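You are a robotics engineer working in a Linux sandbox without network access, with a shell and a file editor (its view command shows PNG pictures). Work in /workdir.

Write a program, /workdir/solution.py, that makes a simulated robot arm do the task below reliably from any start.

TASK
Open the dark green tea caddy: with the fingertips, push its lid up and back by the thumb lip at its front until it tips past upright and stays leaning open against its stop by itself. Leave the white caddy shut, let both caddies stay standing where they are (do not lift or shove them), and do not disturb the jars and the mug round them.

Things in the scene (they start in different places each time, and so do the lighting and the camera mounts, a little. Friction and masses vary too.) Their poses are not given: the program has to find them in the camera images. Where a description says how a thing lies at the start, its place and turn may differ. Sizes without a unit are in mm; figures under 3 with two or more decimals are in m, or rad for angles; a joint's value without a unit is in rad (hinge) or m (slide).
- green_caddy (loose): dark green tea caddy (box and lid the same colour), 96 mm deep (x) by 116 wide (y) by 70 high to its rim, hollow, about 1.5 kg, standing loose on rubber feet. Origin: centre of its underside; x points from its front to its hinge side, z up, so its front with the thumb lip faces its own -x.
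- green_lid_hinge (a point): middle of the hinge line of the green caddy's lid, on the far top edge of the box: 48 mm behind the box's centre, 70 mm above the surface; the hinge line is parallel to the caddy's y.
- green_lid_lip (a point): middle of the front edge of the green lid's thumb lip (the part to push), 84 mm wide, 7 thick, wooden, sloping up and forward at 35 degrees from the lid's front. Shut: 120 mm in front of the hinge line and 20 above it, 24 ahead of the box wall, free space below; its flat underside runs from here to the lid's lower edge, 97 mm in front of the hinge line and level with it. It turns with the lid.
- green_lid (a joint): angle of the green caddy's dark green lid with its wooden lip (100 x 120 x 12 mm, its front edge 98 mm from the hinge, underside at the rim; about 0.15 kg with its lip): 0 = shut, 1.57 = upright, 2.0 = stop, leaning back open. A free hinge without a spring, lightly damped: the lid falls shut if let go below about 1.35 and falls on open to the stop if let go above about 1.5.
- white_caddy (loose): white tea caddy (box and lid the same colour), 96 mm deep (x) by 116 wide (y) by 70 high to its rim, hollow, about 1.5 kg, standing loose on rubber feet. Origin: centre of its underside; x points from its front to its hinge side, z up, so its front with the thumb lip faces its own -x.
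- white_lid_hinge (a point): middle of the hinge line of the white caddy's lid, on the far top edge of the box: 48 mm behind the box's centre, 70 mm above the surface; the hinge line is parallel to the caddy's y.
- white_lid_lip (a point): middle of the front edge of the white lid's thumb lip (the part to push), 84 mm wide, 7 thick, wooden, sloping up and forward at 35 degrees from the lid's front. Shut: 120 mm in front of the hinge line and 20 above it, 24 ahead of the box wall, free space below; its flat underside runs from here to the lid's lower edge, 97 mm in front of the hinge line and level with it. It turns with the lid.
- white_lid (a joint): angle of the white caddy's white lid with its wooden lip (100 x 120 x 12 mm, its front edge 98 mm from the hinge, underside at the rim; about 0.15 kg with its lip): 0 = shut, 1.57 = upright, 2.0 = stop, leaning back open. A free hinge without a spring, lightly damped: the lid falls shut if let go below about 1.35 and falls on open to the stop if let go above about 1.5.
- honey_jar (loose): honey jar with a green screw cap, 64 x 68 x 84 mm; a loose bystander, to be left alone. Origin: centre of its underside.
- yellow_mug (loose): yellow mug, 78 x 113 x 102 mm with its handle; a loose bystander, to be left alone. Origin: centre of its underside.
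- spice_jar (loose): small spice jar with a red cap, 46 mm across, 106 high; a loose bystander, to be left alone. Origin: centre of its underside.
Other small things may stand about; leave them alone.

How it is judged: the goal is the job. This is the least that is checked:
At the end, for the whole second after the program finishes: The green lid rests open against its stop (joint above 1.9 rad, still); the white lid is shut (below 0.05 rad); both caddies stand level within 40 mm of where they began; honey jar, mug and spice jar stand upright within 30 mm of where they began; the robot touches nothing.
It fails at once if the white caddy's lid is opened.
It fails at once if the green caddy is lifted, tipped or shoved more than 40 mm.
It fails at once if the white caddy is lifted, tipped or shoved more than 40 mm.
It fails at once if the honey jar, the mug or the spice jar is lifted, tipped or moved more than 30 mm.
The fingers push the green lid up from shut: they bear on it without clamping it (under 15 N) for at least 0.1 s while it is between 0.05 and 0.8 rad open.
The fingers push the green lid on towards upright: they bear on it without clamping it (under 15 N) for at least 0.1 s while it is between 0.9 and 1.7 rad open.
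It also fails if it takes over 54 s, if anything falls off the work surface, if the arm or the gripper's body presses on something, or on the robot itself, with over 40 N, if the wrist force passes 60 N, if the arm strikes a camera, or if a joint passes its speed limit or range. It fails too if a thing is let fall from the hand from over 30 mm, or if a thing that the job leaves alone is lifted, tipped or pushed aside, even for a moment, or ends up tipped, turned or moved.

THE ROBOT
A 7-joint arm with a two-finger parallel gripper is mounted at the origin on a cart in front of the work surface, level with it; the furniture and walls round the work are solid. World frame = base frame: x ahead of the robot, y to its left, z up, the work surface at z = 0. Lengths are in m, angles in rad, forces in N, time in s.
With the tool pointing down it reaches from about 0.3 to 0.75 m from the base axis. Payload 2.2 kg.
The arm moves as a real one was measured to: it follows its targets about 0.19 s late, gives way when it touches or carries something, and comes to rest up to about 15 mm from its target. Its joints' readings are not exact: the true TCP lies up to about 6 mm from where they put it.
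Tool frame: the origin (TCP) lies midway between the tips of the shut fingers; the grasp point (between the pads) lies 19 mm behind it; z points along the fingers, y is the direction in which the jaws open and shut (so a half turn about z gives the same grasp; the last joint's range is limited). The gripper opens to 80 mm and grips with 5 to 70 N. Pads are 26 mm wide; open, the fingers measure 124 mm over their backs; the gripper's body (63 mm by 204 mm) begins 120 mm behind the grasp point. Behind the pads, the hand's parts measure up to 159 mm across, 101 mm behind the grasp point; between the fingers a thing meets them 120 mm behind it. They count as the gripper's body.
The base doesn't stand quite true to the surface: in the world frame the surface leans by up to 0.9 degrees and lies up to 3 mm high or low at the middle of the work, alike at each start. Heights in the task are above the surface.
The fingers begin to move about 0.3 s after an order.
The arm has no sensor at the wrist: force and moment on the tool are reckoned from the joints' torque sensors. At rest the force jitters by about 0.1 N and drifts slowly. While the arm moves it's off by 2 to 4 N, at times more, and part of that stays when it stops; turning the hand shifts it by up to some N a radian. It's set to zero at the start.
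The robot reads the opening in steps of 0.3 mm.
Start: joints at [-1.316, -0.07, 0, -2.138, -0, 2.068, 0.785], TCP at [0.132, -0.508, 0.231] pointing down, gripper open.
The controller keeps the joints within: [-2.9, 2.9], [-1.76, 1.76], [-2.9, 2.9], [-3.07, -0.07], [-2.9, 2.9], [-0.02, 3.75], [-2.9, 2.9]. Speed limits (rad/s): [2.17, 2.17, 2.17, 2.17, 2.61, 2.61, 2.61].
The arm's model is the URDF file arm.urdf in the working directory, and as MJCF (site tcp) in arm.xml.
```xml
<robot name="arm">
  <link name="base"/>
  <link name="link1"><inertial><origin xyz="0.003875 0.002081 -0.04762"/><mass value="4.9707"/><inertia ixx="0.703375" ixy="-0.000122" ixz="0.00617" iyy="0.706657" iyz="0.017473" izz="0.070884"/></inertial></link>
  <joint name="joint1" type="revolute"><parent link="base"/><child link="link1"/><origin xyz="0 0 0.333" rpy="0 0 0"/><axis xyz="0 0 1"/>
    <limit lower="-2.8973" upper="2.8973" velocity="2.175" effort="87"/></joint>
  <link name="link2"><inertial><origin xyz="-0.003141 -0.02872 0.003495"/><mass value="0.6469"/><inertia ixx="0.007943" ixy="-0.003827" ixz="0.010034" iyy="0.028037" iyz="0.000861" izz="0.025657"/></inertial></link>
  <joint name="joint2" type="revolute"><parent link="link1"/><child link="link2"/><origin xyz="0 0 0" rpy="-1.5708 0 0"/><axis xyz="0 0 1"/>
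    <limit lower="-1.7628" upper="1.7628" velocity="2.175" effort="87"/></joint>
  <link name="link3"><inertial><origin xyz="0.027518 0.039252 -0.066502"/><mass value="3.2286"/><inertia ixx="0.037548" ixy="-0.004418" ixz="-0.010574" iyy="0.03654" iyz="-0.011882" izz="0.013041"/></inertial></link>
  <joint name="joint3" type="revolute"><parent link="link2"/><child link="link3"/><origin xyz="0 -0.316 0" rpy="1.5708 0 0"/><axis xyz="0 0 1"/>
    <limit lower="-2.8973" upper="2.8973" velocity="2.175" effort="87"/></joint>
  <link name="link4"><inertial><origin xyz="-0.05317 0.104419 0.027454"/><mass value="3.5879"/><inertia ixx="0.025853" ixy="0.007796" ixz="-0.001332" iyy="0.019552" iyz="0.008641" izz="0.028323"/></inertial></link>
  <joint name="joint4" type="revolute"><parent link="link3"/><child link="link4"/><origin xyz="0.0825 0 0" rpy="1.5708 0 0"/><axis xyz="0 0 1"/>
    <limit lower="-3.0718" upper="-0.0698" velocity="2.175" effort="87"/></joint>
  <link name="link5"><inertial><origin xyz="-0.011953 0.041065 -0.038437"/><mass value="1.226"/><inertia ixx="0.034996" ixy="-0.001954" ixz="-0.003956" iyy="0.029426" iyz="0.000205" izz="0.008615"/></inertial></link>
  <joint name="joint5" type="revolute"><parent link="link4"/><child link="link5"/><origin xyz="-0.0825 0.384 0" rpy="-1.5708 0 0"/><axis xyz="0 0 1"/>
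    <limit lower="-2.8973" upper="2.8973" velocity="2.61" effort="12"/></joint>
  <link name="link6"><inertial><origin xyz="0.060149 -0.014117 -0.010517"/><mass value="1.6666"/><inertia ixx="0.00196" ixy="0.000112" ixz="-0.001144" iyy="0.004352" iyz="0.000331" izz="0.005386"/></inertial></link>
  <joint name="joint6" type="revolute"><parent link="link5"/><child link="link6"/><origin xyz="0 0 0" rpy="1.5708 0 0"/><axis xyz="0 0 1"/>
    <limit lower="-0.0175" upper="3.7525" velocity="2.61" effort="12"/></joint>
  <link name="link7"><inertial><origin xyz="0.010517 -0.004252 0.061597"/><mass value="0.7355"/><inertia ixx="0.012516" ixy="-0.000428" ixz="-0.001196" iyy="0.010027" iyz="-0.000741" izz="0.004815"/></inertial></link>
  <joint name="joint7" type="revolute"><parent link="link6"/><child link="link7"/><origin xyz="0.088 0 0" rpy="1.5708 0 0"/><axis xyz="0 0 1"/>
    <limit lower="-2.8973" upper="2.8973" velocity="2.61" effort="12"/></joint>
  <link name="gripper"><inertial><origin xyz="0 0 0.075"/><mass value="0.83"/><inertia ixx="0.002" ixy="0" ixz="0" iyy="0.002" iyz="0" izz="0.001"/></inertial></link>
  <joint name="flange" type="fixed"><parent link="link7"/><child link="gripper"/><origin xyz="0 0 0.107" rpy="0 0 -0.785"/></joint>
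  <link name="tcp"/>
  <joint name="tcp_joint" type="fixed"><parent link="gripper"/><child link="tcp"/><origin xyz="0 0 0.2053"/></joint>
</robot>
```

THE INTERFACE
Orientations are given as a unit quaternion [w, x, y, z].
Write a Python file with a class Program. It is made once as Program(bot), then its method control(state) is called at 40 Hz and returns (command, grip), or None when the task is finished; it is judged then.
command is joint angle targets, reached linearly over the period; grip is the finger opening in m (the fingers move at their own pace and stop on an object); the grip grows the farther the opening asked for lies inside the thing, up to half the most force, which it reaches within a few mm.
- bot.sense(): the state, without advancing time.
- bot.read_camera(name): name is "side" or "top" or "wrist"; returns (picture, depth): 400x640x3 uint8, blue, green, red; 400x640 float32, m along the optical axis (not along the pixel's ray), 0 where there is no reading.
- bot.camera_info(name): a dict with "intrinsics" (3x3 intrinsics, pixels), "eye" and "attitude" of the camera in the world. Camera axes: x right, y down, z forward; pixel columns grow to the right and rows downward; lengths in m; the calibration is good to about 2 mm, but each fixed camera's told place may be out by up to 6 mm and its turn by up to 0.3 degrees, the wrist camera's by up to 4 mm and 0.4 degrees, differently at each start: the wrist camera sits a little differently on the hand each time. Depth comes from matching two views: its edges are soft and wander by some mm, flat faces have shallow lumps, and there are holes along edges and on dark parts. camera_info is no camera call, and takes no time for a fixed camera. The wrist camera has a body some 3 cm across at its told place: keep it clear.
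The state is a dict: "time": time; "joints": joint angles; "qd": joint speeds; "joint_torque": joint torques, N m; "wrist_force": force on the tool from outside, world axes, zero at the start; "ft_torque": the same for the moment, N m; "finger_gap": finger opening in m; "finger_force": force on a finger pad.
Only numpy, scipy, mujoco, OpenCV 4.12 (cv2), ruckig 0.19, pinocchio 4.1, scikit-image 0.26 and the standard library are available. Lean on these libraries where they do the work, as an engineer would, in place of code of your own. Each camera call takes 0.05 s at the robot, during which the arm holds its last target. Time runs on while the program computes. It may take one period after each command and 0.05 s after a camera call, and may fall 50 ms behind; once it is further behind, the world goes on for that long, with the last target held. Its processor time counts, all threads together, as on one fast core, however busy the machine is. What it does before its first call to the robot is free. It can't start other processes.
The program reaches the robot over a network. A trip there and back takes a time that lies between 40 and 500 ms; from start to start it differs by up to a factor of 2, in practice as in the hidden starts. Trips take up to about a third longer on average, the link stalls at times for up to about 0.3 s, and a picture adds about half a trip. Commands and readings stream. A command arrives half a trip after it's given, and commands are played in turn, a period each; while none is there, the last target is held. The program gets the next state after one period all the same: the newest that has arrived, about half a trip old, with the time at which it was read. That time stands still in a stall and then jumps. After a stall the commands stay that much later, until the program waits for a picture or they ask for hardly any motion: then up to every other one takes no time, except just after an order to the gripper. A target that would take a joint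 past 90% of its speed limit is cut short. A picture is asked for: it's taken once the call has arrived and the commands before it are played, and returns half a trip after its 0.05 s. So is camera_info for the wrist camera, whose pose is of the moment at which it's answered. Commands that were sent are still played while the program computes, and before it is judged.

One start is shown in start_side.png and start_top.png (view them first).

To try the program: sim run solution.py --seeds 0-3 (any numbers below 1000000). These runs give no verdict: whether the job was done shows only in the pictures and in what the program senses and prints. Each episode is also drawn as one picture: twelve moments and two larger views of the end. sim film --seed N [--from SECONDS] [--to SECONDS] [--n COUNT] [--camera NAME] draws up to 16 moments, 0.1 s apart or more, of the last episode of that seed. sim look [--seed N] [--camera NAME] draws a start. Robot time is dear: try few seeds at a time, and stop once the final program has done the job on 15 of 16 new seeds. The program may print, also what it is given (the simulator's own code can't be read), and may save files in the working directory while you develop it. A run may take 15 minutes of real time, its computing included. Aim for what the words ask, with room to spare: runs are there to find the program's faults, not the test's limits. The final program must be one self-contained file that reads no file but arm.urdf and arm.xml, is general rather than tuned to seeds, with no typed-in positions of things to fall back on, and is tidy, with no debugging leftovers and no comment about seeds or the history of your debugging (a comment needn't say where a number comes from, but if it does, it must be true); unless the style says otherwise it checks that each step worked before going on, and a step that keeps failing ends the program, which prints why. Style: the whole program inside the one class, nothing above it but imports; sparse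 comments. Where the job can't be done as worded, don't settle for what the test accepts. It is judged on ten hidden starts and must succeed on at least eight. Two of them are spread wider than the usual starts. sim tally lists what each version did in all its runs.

View /workdir/start_side.png

View /workdir/start_top.png

```bash
cd /workdir; ls -la; cat arm.xml; sim --help; nproc
```

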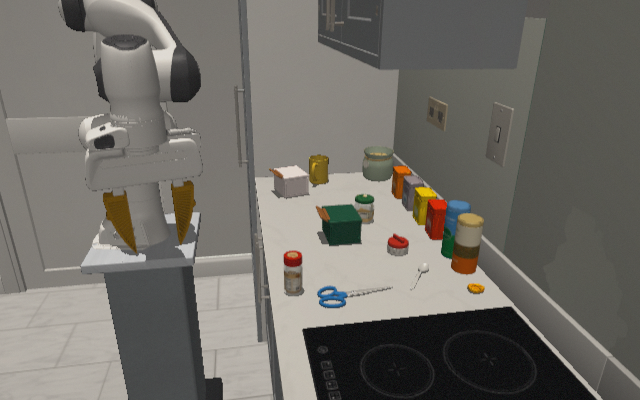

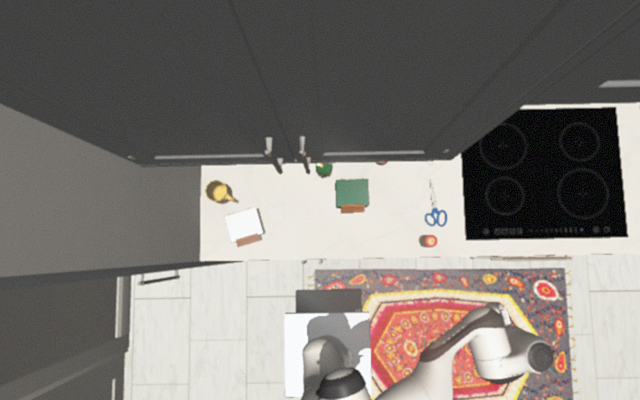

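```text
total 772
drwxr-xr-x  3 agent agent   4096 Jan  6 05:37 .
drwxr-xr-x 23 root  root    4096 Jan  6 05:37 ..
-rw-r--r--  1 agent agent   3568 Jan  1  1970 arm.urdf
-rw-r--r--  1 agent agent   2538 Jan  1  1970 arm.xml
drwxr-xr-x  2 agent agent   4096 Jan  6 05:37 pics
-rw-r--r--  1 agent agent 347352 Jan  1  1970 start_side.png
-rw-r--r--  1 agent agent 419958 Jan  1  1970 start_top.png
<mujoco model="arm">
  <compiler angle="radian" eulerseq="XYZ"/>
  <worldbody>
    <body name="link1" pos="0 0 0.333" euler="0 0 0">
      <joint name="joint1" axis="0 0 1" range="-2.8973 2.8973" armature="0.254"/>
      <inertial pos="0.003875 0.002081 -0.04762" mass="4.9707" fullinertia="0.703375 0.706657 0.070884 -0.000122 0.00617 0.017473"/>
      <body name="link2" pos="0 0 0" euler="-1.5708 0 0">
        <joint name="joint2" axis="0 0 1" range="-1.7628 1.7628" armature="0.169"/>
        <inertial pos="-0.003141 -0.02872 0.003495" mass="0.6469" fullinertia="0.007943 0.028037 0.025657 -0.003827 0.010034 0.000861"/>
        <body name="link3" pos="0 -0.316 0" euler="1.5708 0 0">
          <joint name="joint3" axis="0 0 1" range="-2.8973 2.8973" armature="0.118"/>
          <inertial pos="0.027518 0.039252 -0.066502" mass="3.2286" fullinertia="0.037548 0.03654 0.013041 -0.004418 -0.010574 -0.011882"/>
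          <body name="link4" pos="0.0825 0 0" euler="1.5708 0 0">
            <joint name="joint4" axis="0 0 1" range="-3.0718 -0.0698" armature="0.106"/>
            <inertial pos="-0.05317 0.104419 0.027454" mass="3.5879" fullinertia="0.025853 0.019552 0.028323 0.007796 -0.001332 0.008641"/>
            <body name="link5" pos="-0.0825 0.384 0" euler="-1.5708 0 0">
              <joint name="joint5" axis="0 0 1" range="-2.8973 2.8973" armature="0.0643"/>
              <inertial pos="-0.011953 0.041065 -0.038437" mass="1.226" fullinertia="0.034996 0.029426 0.008615 -0.001954 -0.003956 0.000205"/>
              <body name="link6" pos="0 0 0" euler="1.5708 0 0">
                <joint name="joint6" axis="0 0 1" range="-0.0175 3.7525" armature="0.0464"/>
                <inertial pos="0.060149 -0.014117 -0.010517" mass="1.6666" fullinertia="0.00196 0.004352 0.005386 0.000112 -0.001144 0.000331"/>
                <body name="link7" pos="0.088 0 0" euler="1.5708 0 0">
                  <joint name="joint7" axis="0 0 1" range="-2.8973 2.8973" armature="0.0324"/>
                  <inertial pos="0.010517 -0.004252 0.061597" mass="0.7355" fullinertia="0.012516 0.010027 0.004815 -0.000428 -0.001196 -0.000741"/>
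                  <body name="gripper" pos="0 0 0.107" euler="0 0 -0.785">
                    <inertial pos="0 0 0.075" mass="0.83" diaginertia="0.002 0.002 0.001"/>
                    <site name="tcp" pos="0 0 0.2053"/>
                  </body>
                </body>
              </body>
            </body>
          </body>
        </body>
      </body>
    </body>
  </worldbody>
</mujoco>usage: sim [-h] {run,look,film,tally} ...

positional arguments:
  {run,look,film,tally}

options:
  -h, --help            show this help message and exit
4
```

```bash
cd /workdir; for c in run look film tally; do sim $c --help; done; for s in 1 2 3 4 5 6; do sim look --seed $s; done; ls pics
```

```text
usage: sim run [-h] [--seeds SEEDS] [--film] program

positional arguments:
  program

options:
  -h, --help     show this help message and exit
  --seeds SEEDS
  --film
usage: sim look [-h] [--seed SEED] [--camera CAMERA]

options:
  -h, --help       show this help message and exit
  --seed SEED
  --camera CAMERA
usage: sim film [-h] [--seed SEED] [--from START] [--to STOP] [--n N]
                [--camera CAMERA]

options:
  -h, --help       show this help message and exit
  --seed SEED
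  --from START
  --to STOP
  --n N
  --camera CAMERA
usage: sim tally [-h] [program]

positional arguments:
  program

options:
  -h, --help  show this help message and exit
picture: /workdir/pics/look_1.png
picture: /workdir/pics/look_2.png
picture: /workdir/pics/look_3.png
picture: /workdir/pics/look_4.png
picture: /workdir/pics/look_5.png
picture: /workdir/pics/look_6.png
look_1.png
look_2.png
look_3.png
look_4.png
look_5.png
look_6.png
```

```bash
cd /workdir; python -c "
import cv2,numpy as np
im=[cv2.imread(f'pics/look_{i}.png') for i in range(1,7)]
print(im[0].shape)
cv2.imwrite('pics/m.png',np.vstack([np.hstack(im[i:i+2]) for i in (0,2,4)]))"
```

View /workdir/pics/m.png

```text
(400, 640, 3)
```

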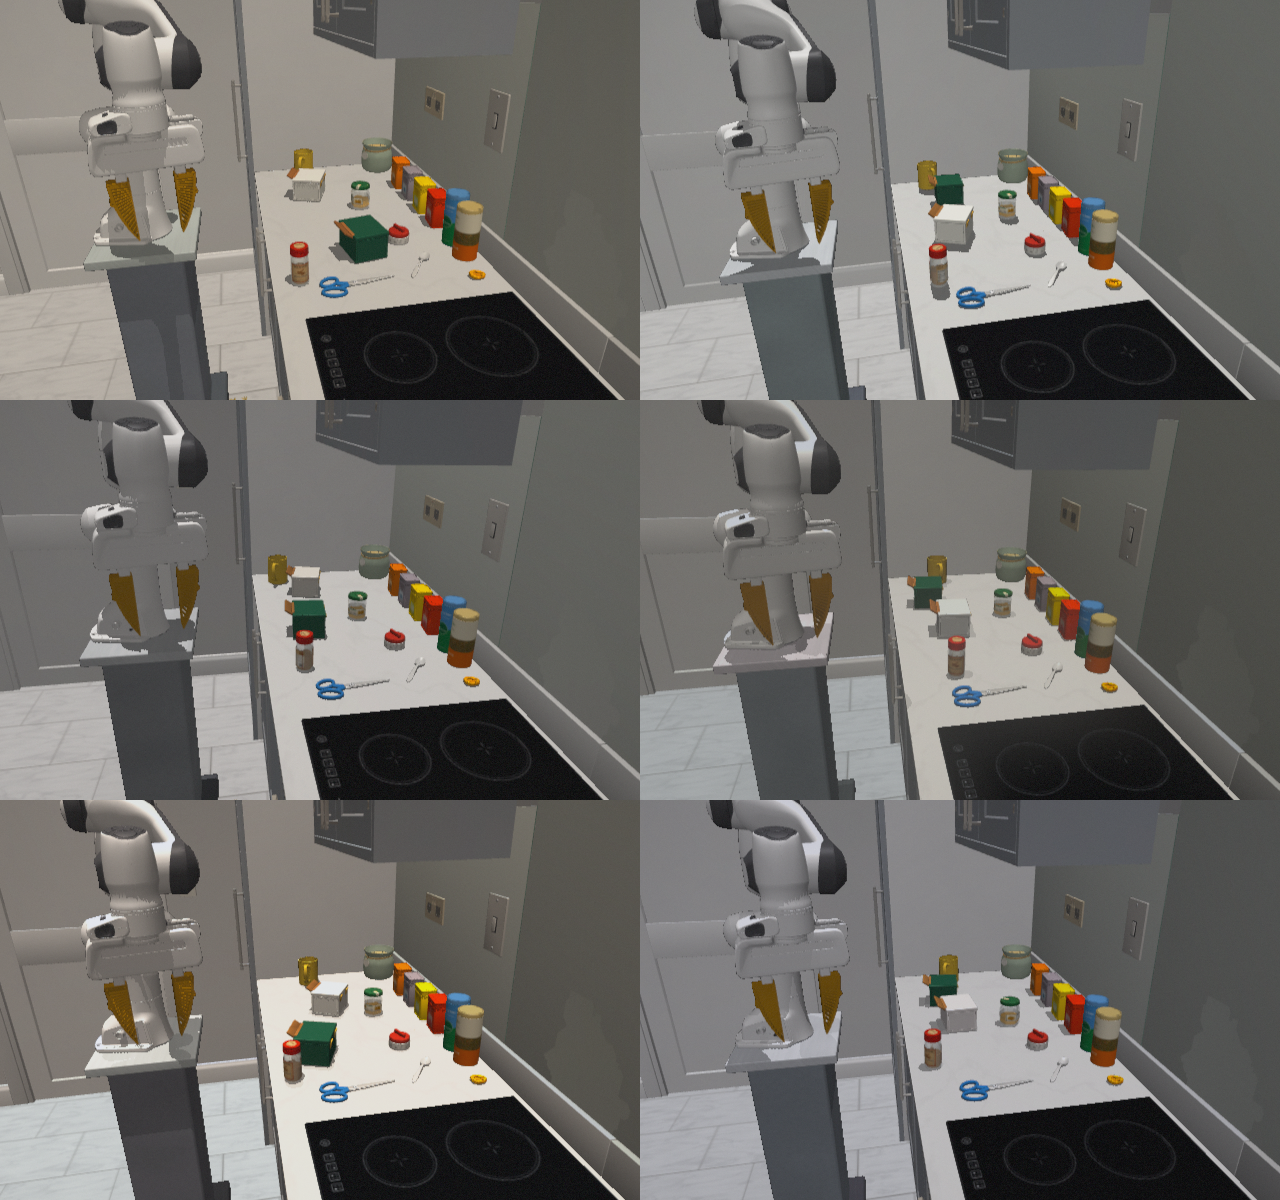

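```bash
cd /workdir; mkdir -p data; cat > probe.py <<'E'
import numpy as np, pickle, time, os
class Program:
    def __init__(s,bot):
        s.bot=bot
    def control(s,st):
        d={'st':st}
        for n in ('side','top','wrist'):
            d[n]=(s.bot.read_camera(n),s.bot.camera_info(n))
            print(n,d[n][1],s.bot.sense()['time'])
        print(st)
        pickle.dump(d,open('data/p%d.pkl'%len(os.listdir('data')),'wb'))
        return None
E
sim run probe.py --seeds 2; ls data;  for s in 1 2 3 4 5 6 7 8 9; do sim look --seed $s --camera top; done; ls pics
```

```text
seed 2: ran (1.98 s)
  peaks (forces smoothed over 0.04 s; joint_speed as a share of its limit): {'wrist_N': 0.06, 'joint_speed': 0.0}
  printed:
    side {'intrinsics': array([[464.13954957,   0.        , 326.43400143],
           [  0.        , 464.13954957, 198.9040709 ],
           [  0.        ,   0.        ,   1.        ]]), 'eye': array([ 0.3041828 , -1.37786297,  0.63943104]), 'attitude': array([-0.56336015,  0.82004887, -0.08682165,  0.05106064])} 0.2333
    top {'intrinsics': array([[444.33438023,   0.        , 325.04019106],
           [  0.        , 444.33438023, 201.10994993],
           [  0.        ,   0.        ,   1.        ]]), 'eye': array([ 0.39372877, -0.02326462,  1.68794857]), 'attitude': array([ 0.0408335 , -0.6954753 ,  0.71660385, -0.03355078])} 0.3917
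    wrist {'intrinsics': array([[288.63269271,   0.        , 321.97582752],
           [  0.        , 288.63269271, 201.32200617],
           [  0.        ,   0.        ,   1.        ]]), 'eye': array([ 0.16179766, -0.58080698,  0.41424064]), 'attitude': array([-0.01705245, -0.12628142,  0.98292055,  0.13277575])} 0.6417
    {'time': 0.0, 'joints': array([-1.31598828e+00, -7.14156394e-02,  6.28740019e-06, -2.14292511e+00,
           -6.21051944e-06,  2.06809512e+00,  7.85001781e-01]), 'qd': array([ 0.00056034,  0.00041824,  0.00079786, -0.00058674,  0.00044643,
            0.00067849,  0.00065286]), 'joint_torque': array([ -0.1566267 , -27.75278056,  -0.22193321,  23.22012561,
             0.55984542,   2.54770185,   0.03042612]), 'wrist_force': array([0., 0., 0.]), 'ft_torque': array([ 0.00089702,  0.00467983, -0.00254881]), 'finger_force': 0.0, 'finger_gap': 0.080367}
1 run
p0.pkl
picture: /workdir/pics/look_7.png
picture: /workdir/pics/look_8.png
picture: /workdir/pics/look_9.png
picture: /workdir/pics/look_10.png
picture: /workdir/pics/look_11.png
picture: /workdir/pics/look_12.png
picture: /workdir/pics/look_13.png
picture: /workdir/pics/look_14.png
picture: /workdir/pics/look_15.png
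look_1.png
look_10.png
look_11.png
look_12.png
look_13.png
look_14.png
look_15.png
look_2.png
look_3.png
look_4.png
look_5.png
look_6.png
look_7.png
look_8.png
look_9.png
m.png
```

```bash
cd /workdir; cat > v.py <<'E'
import cv2,numpy as np,pickle
from scipy.spatial.transform import Rotation as R
im=[cv2.resize(cv2.imread(f'pics/look_{i}.png')[120:300,170:490],None,fx=1.6,fy=1.6) for i in range(7,16)]
cv2.imwrite('pics/m.png',np.vstack([np.hstack(im[i:i+3]) for i in (0,3,6)]))
d=pickle.load(open('data/p0.pkl','rb'))
import matplotlib; matplotlib.use('Agg'); import matplotlib.pyplot as plt
fig,ax=plt.subplots(2,2,figsize=(18,16))
for n in ('side','top'):
    (im,z),c=d[n];K=c['intrinsics'];v,u=np.mgrid[:400,:640]
    P=np.dstack([(u-K[0,2])/K[0,0]*z,(v-K[1,2])/K[1,1]*z,z])@R.from_quat(c['attitude'],scalar_first=True).as_matrix().T+c['eye']
    m=(z>0)&(P[...,2]>-.1)
    C=im[m][:,::-1]/255;P=P[m]
    k=P[:,2]<.9
    ax[0,0 if n=='side' else 1].scatter(P[k,0],P[k,1],c=C[k],s=2)
    ax[1,0].scatter(P[:,0],P[:,2],c=C,s=1);ax[1,1].scatter(P[:,1],P[:,2],c=C,s=1)
for a in ax[0]: a.set_xlim(-.4,1.1);a.set_ylim(-.8,1);a.grid()
ax[1,0].set_xlim(-.3,1.1);ax[1,0].grid();ax[1,1].grid();ax[1,1].set_xlim(-1,1.2)
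plt.tight_layout();plt.savefig('pics/c.png',dpi=80)
E
python v.py
```

View /workdir/pics/m.png

View /workdir/pics/c.png

```text
Traceback (most recent call last):
  File "/workdir/v.py", line 6, in <module>
    import matplotlib; matplotlib.use('Agg'); import matplotlib.pyplot as plt
    ^^^^^^^^^^^^^^^^^
ModuleNotFoundError: No module named 'matplotlib'
```

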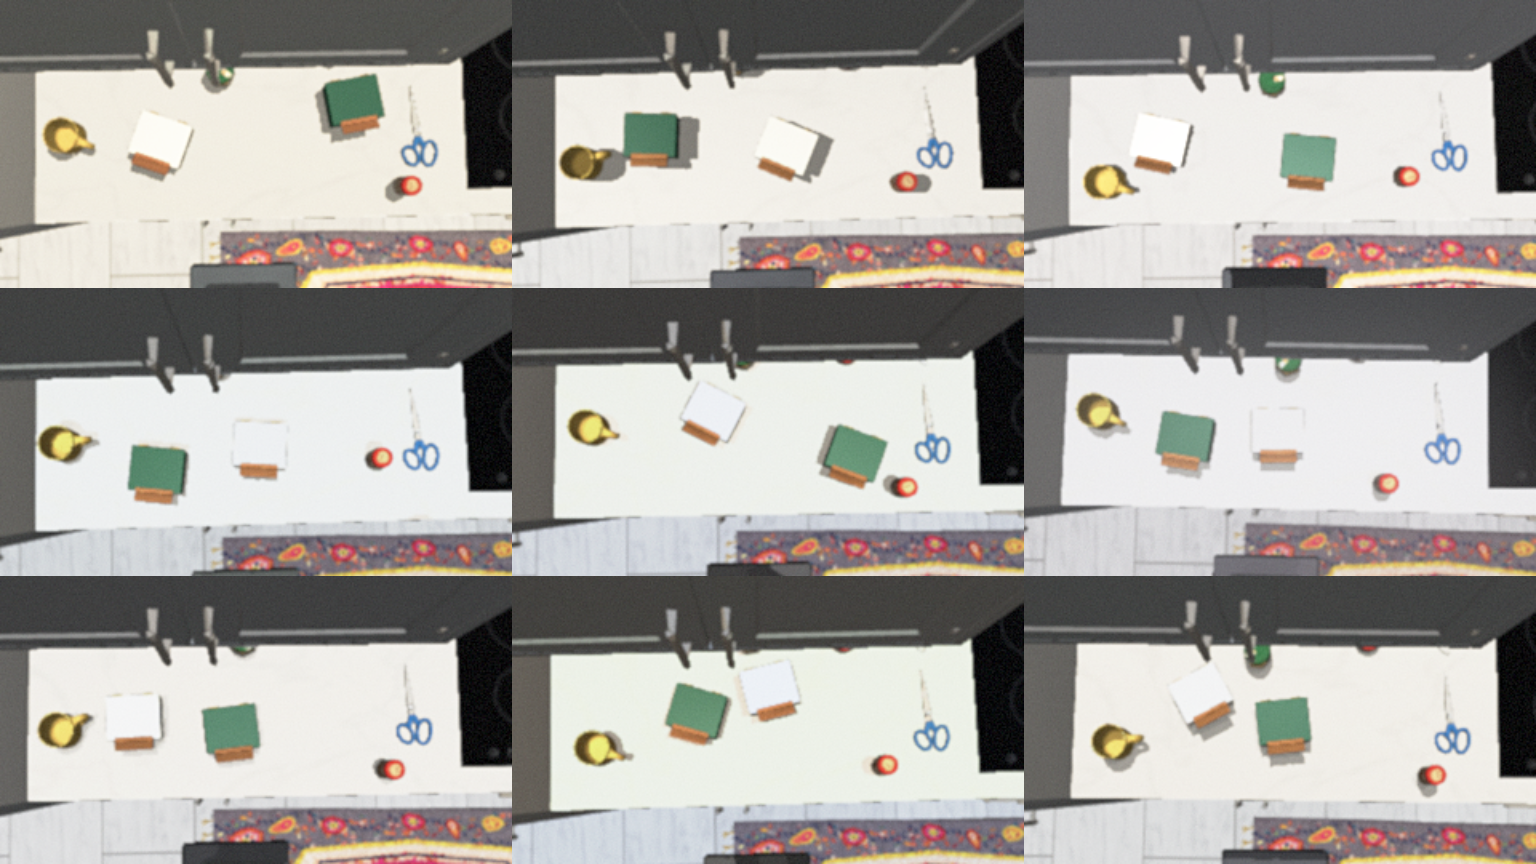

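```text
The path /workdir/pics/c.png does not exist. Please provide a valid path.
```

```bash
cd /workdir; cat > viz.py <<'E'
import cv2,numpy as np,pickle
from scipy.spatial.transform import Rotation as R
def cloud(e):
    (im,z),c=e;K=c['intrinsics'];v,u=np.mgrid[:400,:640]
    P=np.dstack([(u-K[0,2])/K[0,0]*z,(v-K[1,2])/K[1,1]*z,z])@R.from_quat(c['attitude'],scalar_first=True).as_matrix().T+c['eye']
    return P[z>0],im[z>0]
def plot(P,C,a,b,ra,rb,S=800,g=.1,r=1):
    s=S/max(ra[1]-ra[0],rb[1]-rb[0]);o=np.full((S,S,3),(255,220,200),np.uint8)
    for t in np.arange(np.ceil(ra[0]/g)*g,ra[1],g):
        x=int((t-ra[0])*s);cv2.line(o,(x,0),(x,S),(200,150,150));cv2.putText(o,'%.2f'%t,(x,S-5),0,.4,(0,0,255))
    for t in np.arange(np.ceil(rb[0]/g)*g,rb[1],g):
        y=S-int((t-rb[0])*s);cv2.line(o,(0,y),(S,y),(200,150,150));cv2.putText(o,'%.2f'%t,(0,y),0,.4,(0,0,255))
    x=((P[:,a]-ra[0])*s).astype(int);y=S-((P[:,b]-rb[0])*s).astype(int);m=(x>=0)&(x<S-r)&(y>=0)&(y<S-r)
    for i in range(r):
        for j in range(r): o[y[m]+i,x[m]+j]=C[m]
    return o
E
cat > v.py <<'E'
from viz import *
d=pickle.load(open('data/p0.pkl','rb'))
P,C=cloud(d['side']);Q,D=cloud(d['top'])
k=(P[:,2]>-.1)&(P[:,2]<.9);l=(Q[:,2]>-.1)&(Q[:,2]<.9)
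A=np.vstack([P,Q]);B=np.vstack([C,D]);m=(A[:,1]<.55)&(A[:,1]>-.3)
cv2.imwrite('pics/c.png',np.vstack([np.hstack([plot(P[k],C[k],0,1,(-.5,1.1),(-.7,.9),r=2),plot(Q[l],D[l],0,1,(-.5,1.1),(-.7,.9),r=2)]),np.hstack([plot(A[m],B[m],0,2,(-.2,1.1),(-.1,1.2),r=2),plot(A,B,1,2,(-.7,.9),(-.1,1.5))])]))
cv2.imwrite('pics/w.png',d['wrist'][0][0])
E
python v.py
```

View /workdir/pics/c.png

View /workdir/pics/w.png

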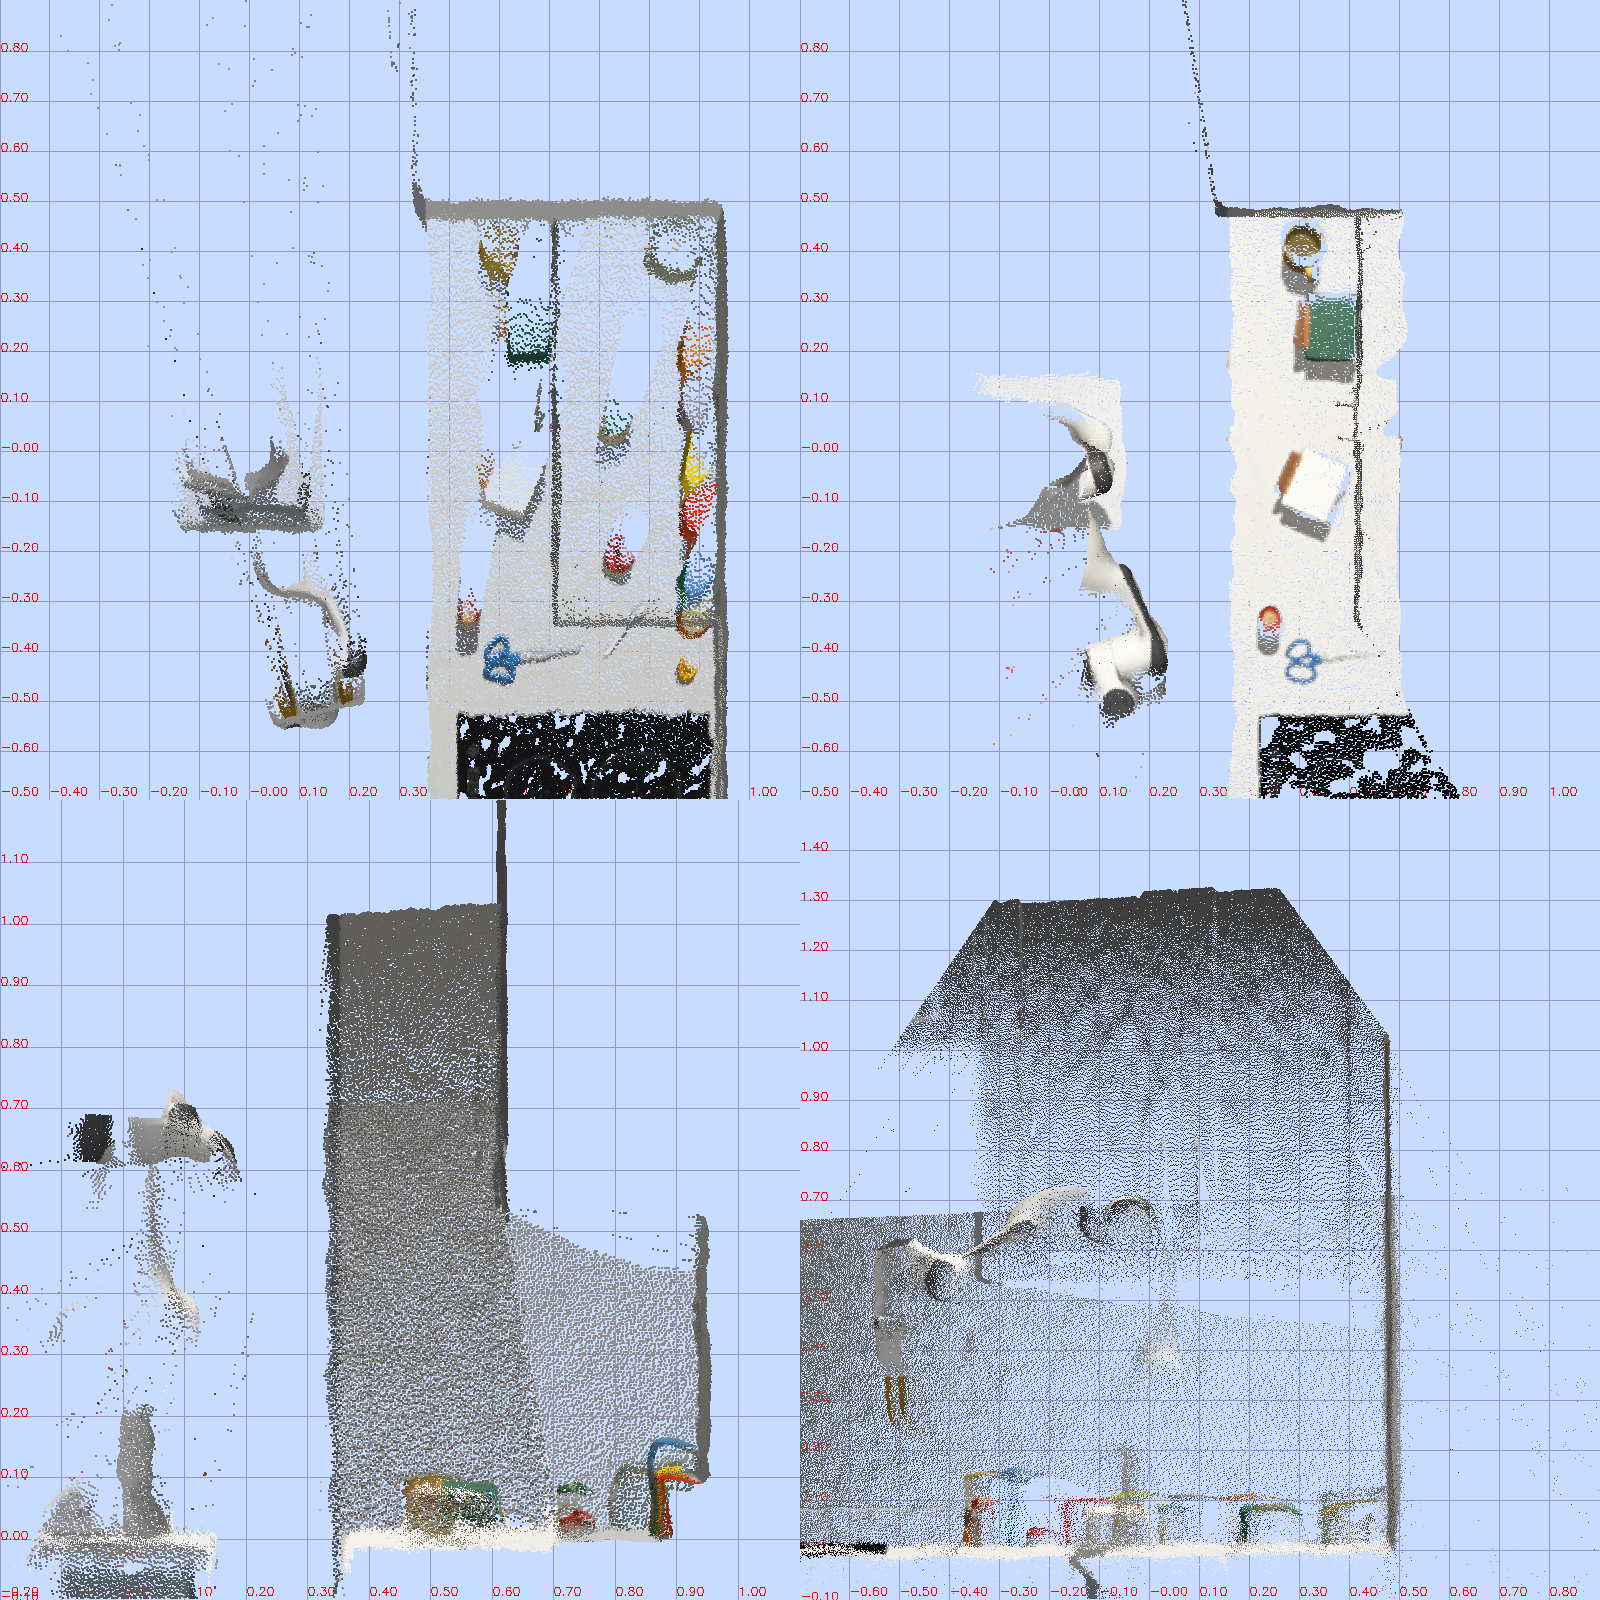

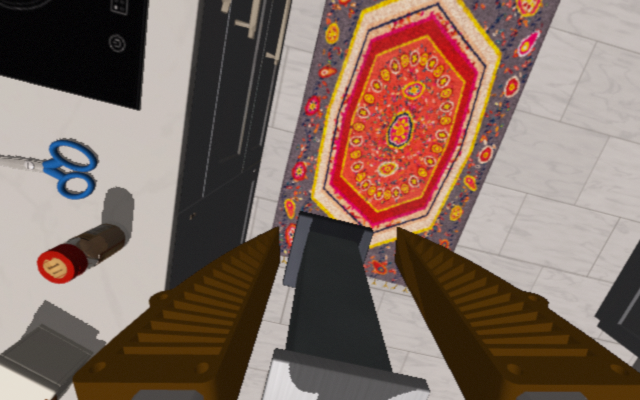

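```bash
cd /workdir; cat > kin.py <<'E'
import numpy as np,mujoco
from scipy.spatial.transform import Rotation as R
from scipy.optimize import least_squares
m=mujoco.MjModel.from_xml_path('arm.xml');d=mujoco.MjData(m)
def fk(q):
    d.qpos[:]=q;mujoco.mj_kinematics(m,d);return d.site_xpos[0].copy(),d.site_xmat[0].reshape(3,3).copy()
def rot(yaw,pitch,lean=0):
    return R.from_euler('ZYX',[yaw,-(np.pi/2-pitch),np.pi+lean]).as_matrix()
lo=np.array([-2.9,-1.76,-2.9,-3.07,-2.9,-.02,-2.9]);hi=np.array([2.9,1.76,2.9,-.07,2.9,3.75,2.9])
def ik(p,Rm,q0,mg=.12):
    def f(q):
        a,b=fk(q);return np.r_[a-p,.3*R.from_matrix(b@Rm.T).as_rotvec(),.002*(q-q0)]
    r=least_squares(f,np.clip(q0,lo+mg+1e-3,hi-mg-1e-3),bounds=(lo+mg,hi-mg));return r.x,np.linalg.norm(r.fun[:6])
if __name__=='__main__':
    import pickle
    np.set_printoptions(precision=3,suppress=True,linewidth=150)
    D=pickle.load(open('data/p0.pkl','rb'));p,Rm=fk(D['st']['joints']);c=D['wrist'][1]
    print(Rm,Rm.T@(c['eye']-p),Rm.T@R.from_quat(c['attitude'],scalar_first=True).as_matrix())
    print(rot(0,1))
    for x in(.39,.42,.45,.5):
      for y in (0,.15):
        for ph in (50,60,70):
          for s in (.3,):
            q,e=ik(np.array([x,y,.04]),rot(0,np.radians(ph)),np.array([s,0,-s,-2.7,0,3,.785]));print(x,y,ph,q,round(e,4))
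E
python kin.py
```

```bash
cd /workdir; for s in $(seq 10 33); do sim look --seed $s --camera top; done >/dev/null; python -c "
import cv2,numpy as np
im=[cv2.resize(cv2.imread(f'pics/look_{i}.png')[130:280,180:480],None,fx=1.3,fy=1.3) for i in range(16,40)]
cv2.imwrite('pics/m.png',np.vstack([np.hstack(im[i:i+4]) for i in range(0,24,4)]))"
```

View /workdir/pics/m.png

```text
[[ 0.252 -0.968 -0.001]
 [-0.968 -0.252  0.003]
 [-0.003 -0.    -1.   ]] [ 0.079 -0.01  -0.185] [[ 0.001 -0.965 -0.262]
 [ 1.     0.001  0.   ]
 [ 0.    -0.262  0.965]]
[[ 0.841 -0.     0.54 ]
 [-0.    -1.    -0.   ]
 [ 0.54   0.    -0.841]]
0.39 0 50 [ 1.6    0.359 -1.866 -2.95  -1.116  3.63   1.771] 0.0714
0.39 0 60 [-1.602 -0.375  1.328 -2.95  -1.195  3.63   1.838] 0.0273
0.39 0 70 [-0.04  -0.115 -0.25  -2.95  -1.156  3.219  1.659] 0.0003
0.39 0.15 50 [ 1.739  0.281 -0.783 -2.95   0.91   3.63   0.908] 0.0308
0.39 0.15 60 [ 1.603 -0.395 -1.368 -2.847 -1.938  2.648  2.78 ] 0.0003
0.39 0.15 70 [ 0.24  -0.081 -0.006 -2.847 -1.149  3.054  2.153] 0.0003
0.42 0 50 [ 1.417  0.284 -1.613 -2.95  -0.802  3.63   1.503] 0.0584
0.42 0 60 [ 1.749 -0.322 -1.53  -2.95   0.932  3.63  -0.046] 0.0141
0.42 0 70 [-0.09  -0.076 -0.052 -2.95  -0.526  3.231  1.175] 0.0003
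0.42 0.15 50 [ 1.713  0.343 -0.924 -2.95   0.553  3.63   1.126] 0.0228
0.42 0.15 60 [ 1.752 -0.44  -1.538 -2.772 -1.929  2.62   2.714] 0.0002
0.42 0.15 70 [ 0.371 -0.017 -0.148 -2.776 -1.073  3.053  2.065] 0.0002
0.45 0 50 [ 0.872  0.146 -0.947 -2.95  -0.296  3.63   1.054] 0.0449
0.45 0 60 [ 1.133  0.238 -1.275 -2.95  -0.588  3.63   1.317] 0.0006
0.45 0 70 [ 0.16  -0.018 -0.198 -2.882 -0.146  3.214  0.894] 0.0003
0.45 0.15 50 [ 1.789  0.491 -1.198 -2.939  0.014  3.63   1.536] 0.0154
0.45 0.15 60 [ 0.87   0.161 -0.211 -2.817  0.851  3.52   0.578] 0.0001
0.45 0.15 70 [ 0.527  0.043 -0.304 -2.713 -0.929  3.062  1.927] 0.0002
0.5 0 50 [ 0.02   0.154 -0.021 -2.872 -0.005  3.63   0.791] 0.0319
0.5 0 60 [ 0.216  0.151 -0.246 -2.841 -0.125  3.514  0.896] 0.0
0.5 0 70 [ 0.151  0.088 -0.115 -2.727  0.165  3.163  0.658] 0.0001
0.5 0.15 50 [ 1.486  0.473 -1.004 -2.809  0.018  3.63   1.423] 0.0111
0.5 0.15 60 [ 1.015  0.241 -0.477 -2.714  0.622  3.428  0.719] 0.0001
0.5 0.15 70 [ 0.928  0.16  -0.631 -2.636 -0.292  3.096  1.394] 0.0001
```

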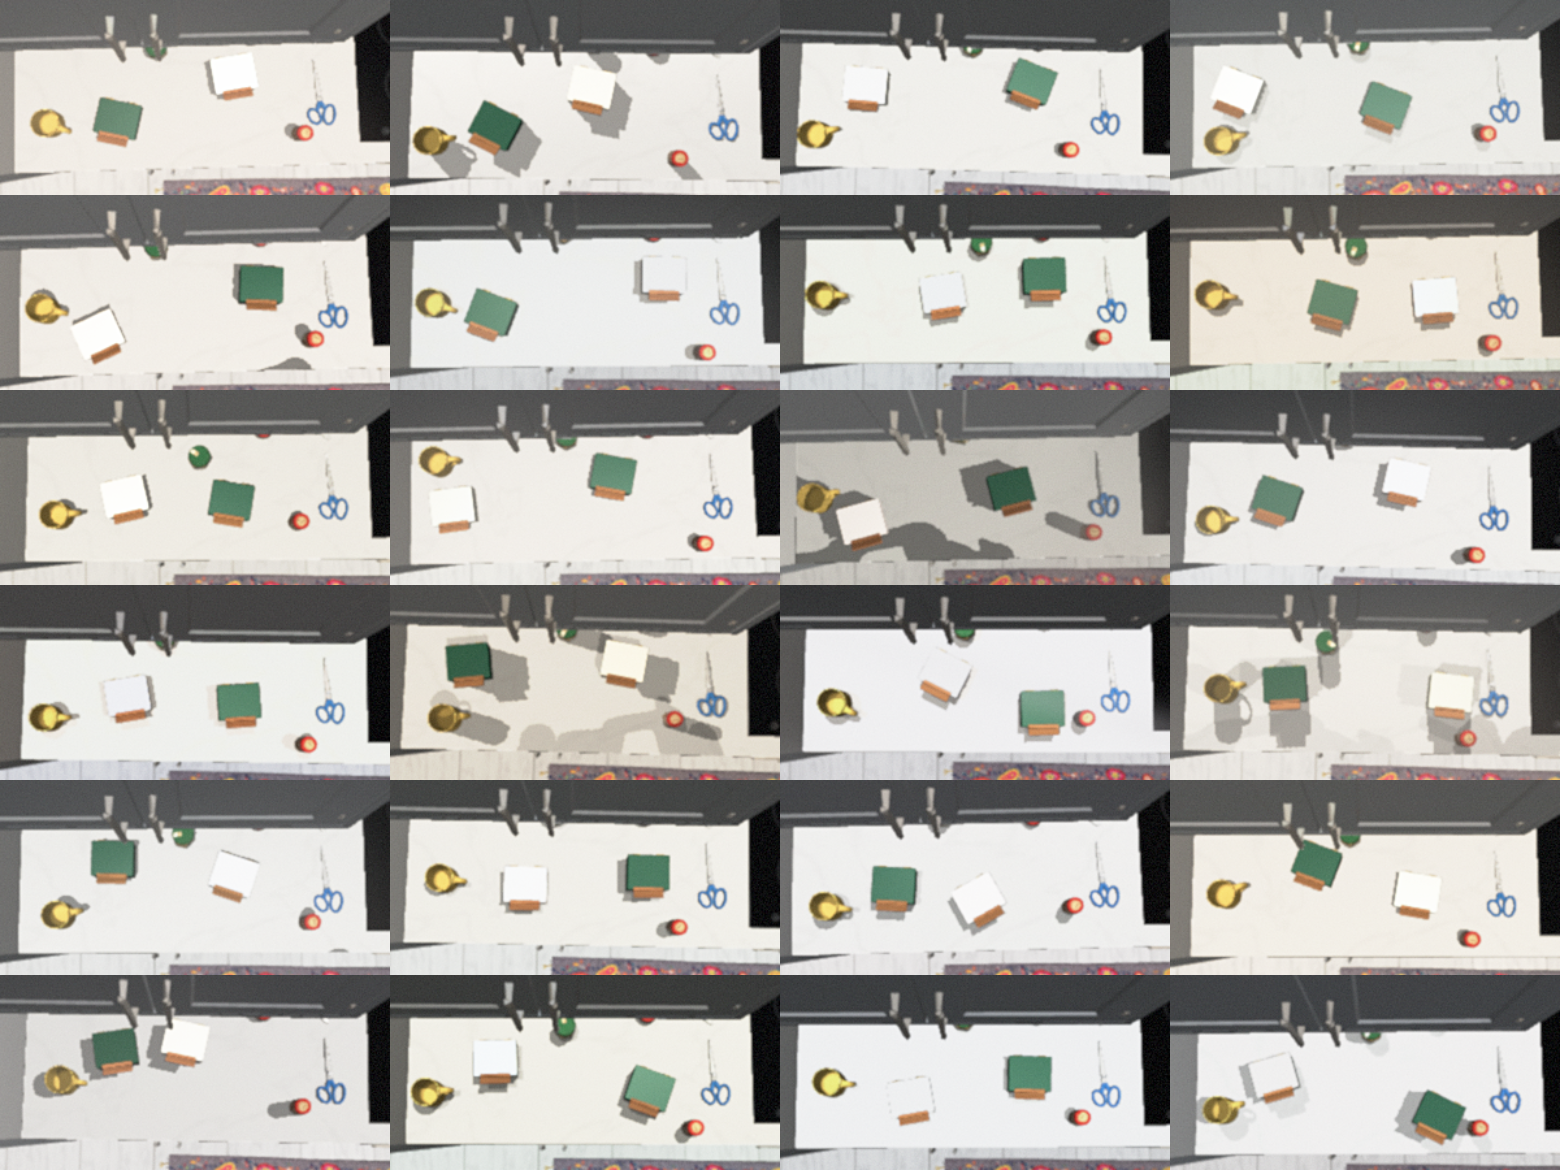

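```bash
cd /workdir; cat > probe2.py <<'E'
import numpy as np, pickle, os, cv2
exec(open('kin.py').read().split("if __name__")[0])
exec(open('viz.py').read())
class Program:
    def __init__(s,bot):
        s.bot=bot; s.g=s.run(); s.log=[]; s.D={}
    def control(s,st):
        s.st=st
        c=next(s.g,None)
        if c is None:
            s.D['log']=s.log
            pickle.dump(s.D,open('data/q%d.pkl'%len(os.listdir('data')),'wb'));return None
        s.q=c; s.log.append((st,c)); return c,0.0
    def go(s,q,T):
        q0=s.q.copy()
        for t in np.linspace(0,1,int(T*40)): yield q0+(q-q0)*(3*t*t-2*t**3)
    def snap(s,k,ns):
        for n in ns: s.D[k+n]=(s.bot.read_camera(n),s.bot.camera_info(n))
        s.D[k+'st']=s.bot.sense()
    def run(s):
        s.q=s.st['joints'].copy()
        s.snap('0',['top','side','wrist'])
        P,C=cloud(s.D['0top']);h=cv2.cvtColor(C[None],cv2.COLOR_BGR2HSV)[0]
        g=P[(h[:,0]>60)&(h[:,0]<90)&(h[:,1]>50)&(P[:,2]>.06)&(P[:,2]<.1)&(P[:,0]>.35)]
        c=np.median(g,0);print(c)
        q,e=ik(np.array([c[0]-.11,c[1],.15]),rot(0,np.radians(76)),np.array([np.arctan2(c[1],c[0]),-.3,0,-2.7,0,2.8,.785]));print(q,e)
        yield from s.go(q,2.5); yield from s.go(q,1.2)
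        s.snap('1',['wrist','side'])
        q,e=ik(np.array([c[0]-.11,c[1],.05]),rot(0,np.radians(70)),q);print(q,e)
        yield from s.go(q,2); yield from s.go(q,1.2)
        s.snap('2',['wrist','side'])
        q,e=ik(np.array([c[0]-.11,c[1],.15]),rot(0,np.radians(70)),q)
        yield from s.go(q,2.5); yield from s.go(q,.6)
        q,e=ik(np.array([c[0]-.01,c[1],.17]),rot(0,np.radians(62)),q)
        yield from s.go(q,2.5); yield from s.go(q,1)
        s.snap('3',['wrist','side'])
E
sim run probe2.py --seeds 2-3; ls data pics
```

```text
seed 2: ran (16.94 s)
  peaks (forces smoothed over 0.04 s; joint_speed as a share of its limit): {'wrist_N': 1.34, 'joint_speed': 0.47}
  printed:
    [0.5611684  0.23916118 0.08533169]
    [ 0.36850698 -0.14943827  0.16239046 -2.52810511 -0.18757367  2.58414567
      1.4658337 ] 2.8870118734866523e-05
    [ 0.42355984  0.08480408  0.03310706 -2.59556227 -0.81893626  2.93012142
      2.02422047] 8.002146411199649e-05
seed 3: ran (16.97 s)
  peaks (forces smoothed over 0.04 s; joint_speed as a share of its limit): {'wrist_N': 0.86, 'joint_speed': 0.33}
  printed:
    [ 0.50406488 -0.08277842  0.08816363]
    [-1.31353239e-01 -5.20275609e-01 -1.17337246e-01 -2.88187074e+00
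     -1.30127258e-03  2.60216190e+00  5.45821581e-01] 1.0883043711609154e-05
    [ 0.00766621 -0.16220323 -0.05143902 -2.95        0.9248312   3.13287019
     -0.18312364] 0.00016317426543365317
seed 2 drawn, picture: /workdir/pics/film_3_2.png
seed 3 drawn, picture: /workdir/pics/film_3_3.png
2 run
data:
p0.pkl
q1.pkl
q2.pkl

pics:
c.png
film_3_2.png
film_3_3.png
look_1.png
look_10.png
look_11.png
look_12.png
look_13.png
look_14.png
look_15.png
look_16.png
look_17.png
look_18.png
look_19.png
look_2.png
look_20.png
look_21.png
look_22.png
look_23.png
look_24.png
look_25.png
look_26.png
look_27.png
look_28.png
look_29.png
look_3.png
look_30.png
look_31.png
look_32.png
look_33.png
look_34.png
look_35.png
look_36.png
look_37.png
look_38.png
look_39.png
look_4.png
look_5.png
look_6.png
look_7.png
look_8.png
look_9.png
m.png
w.png
```

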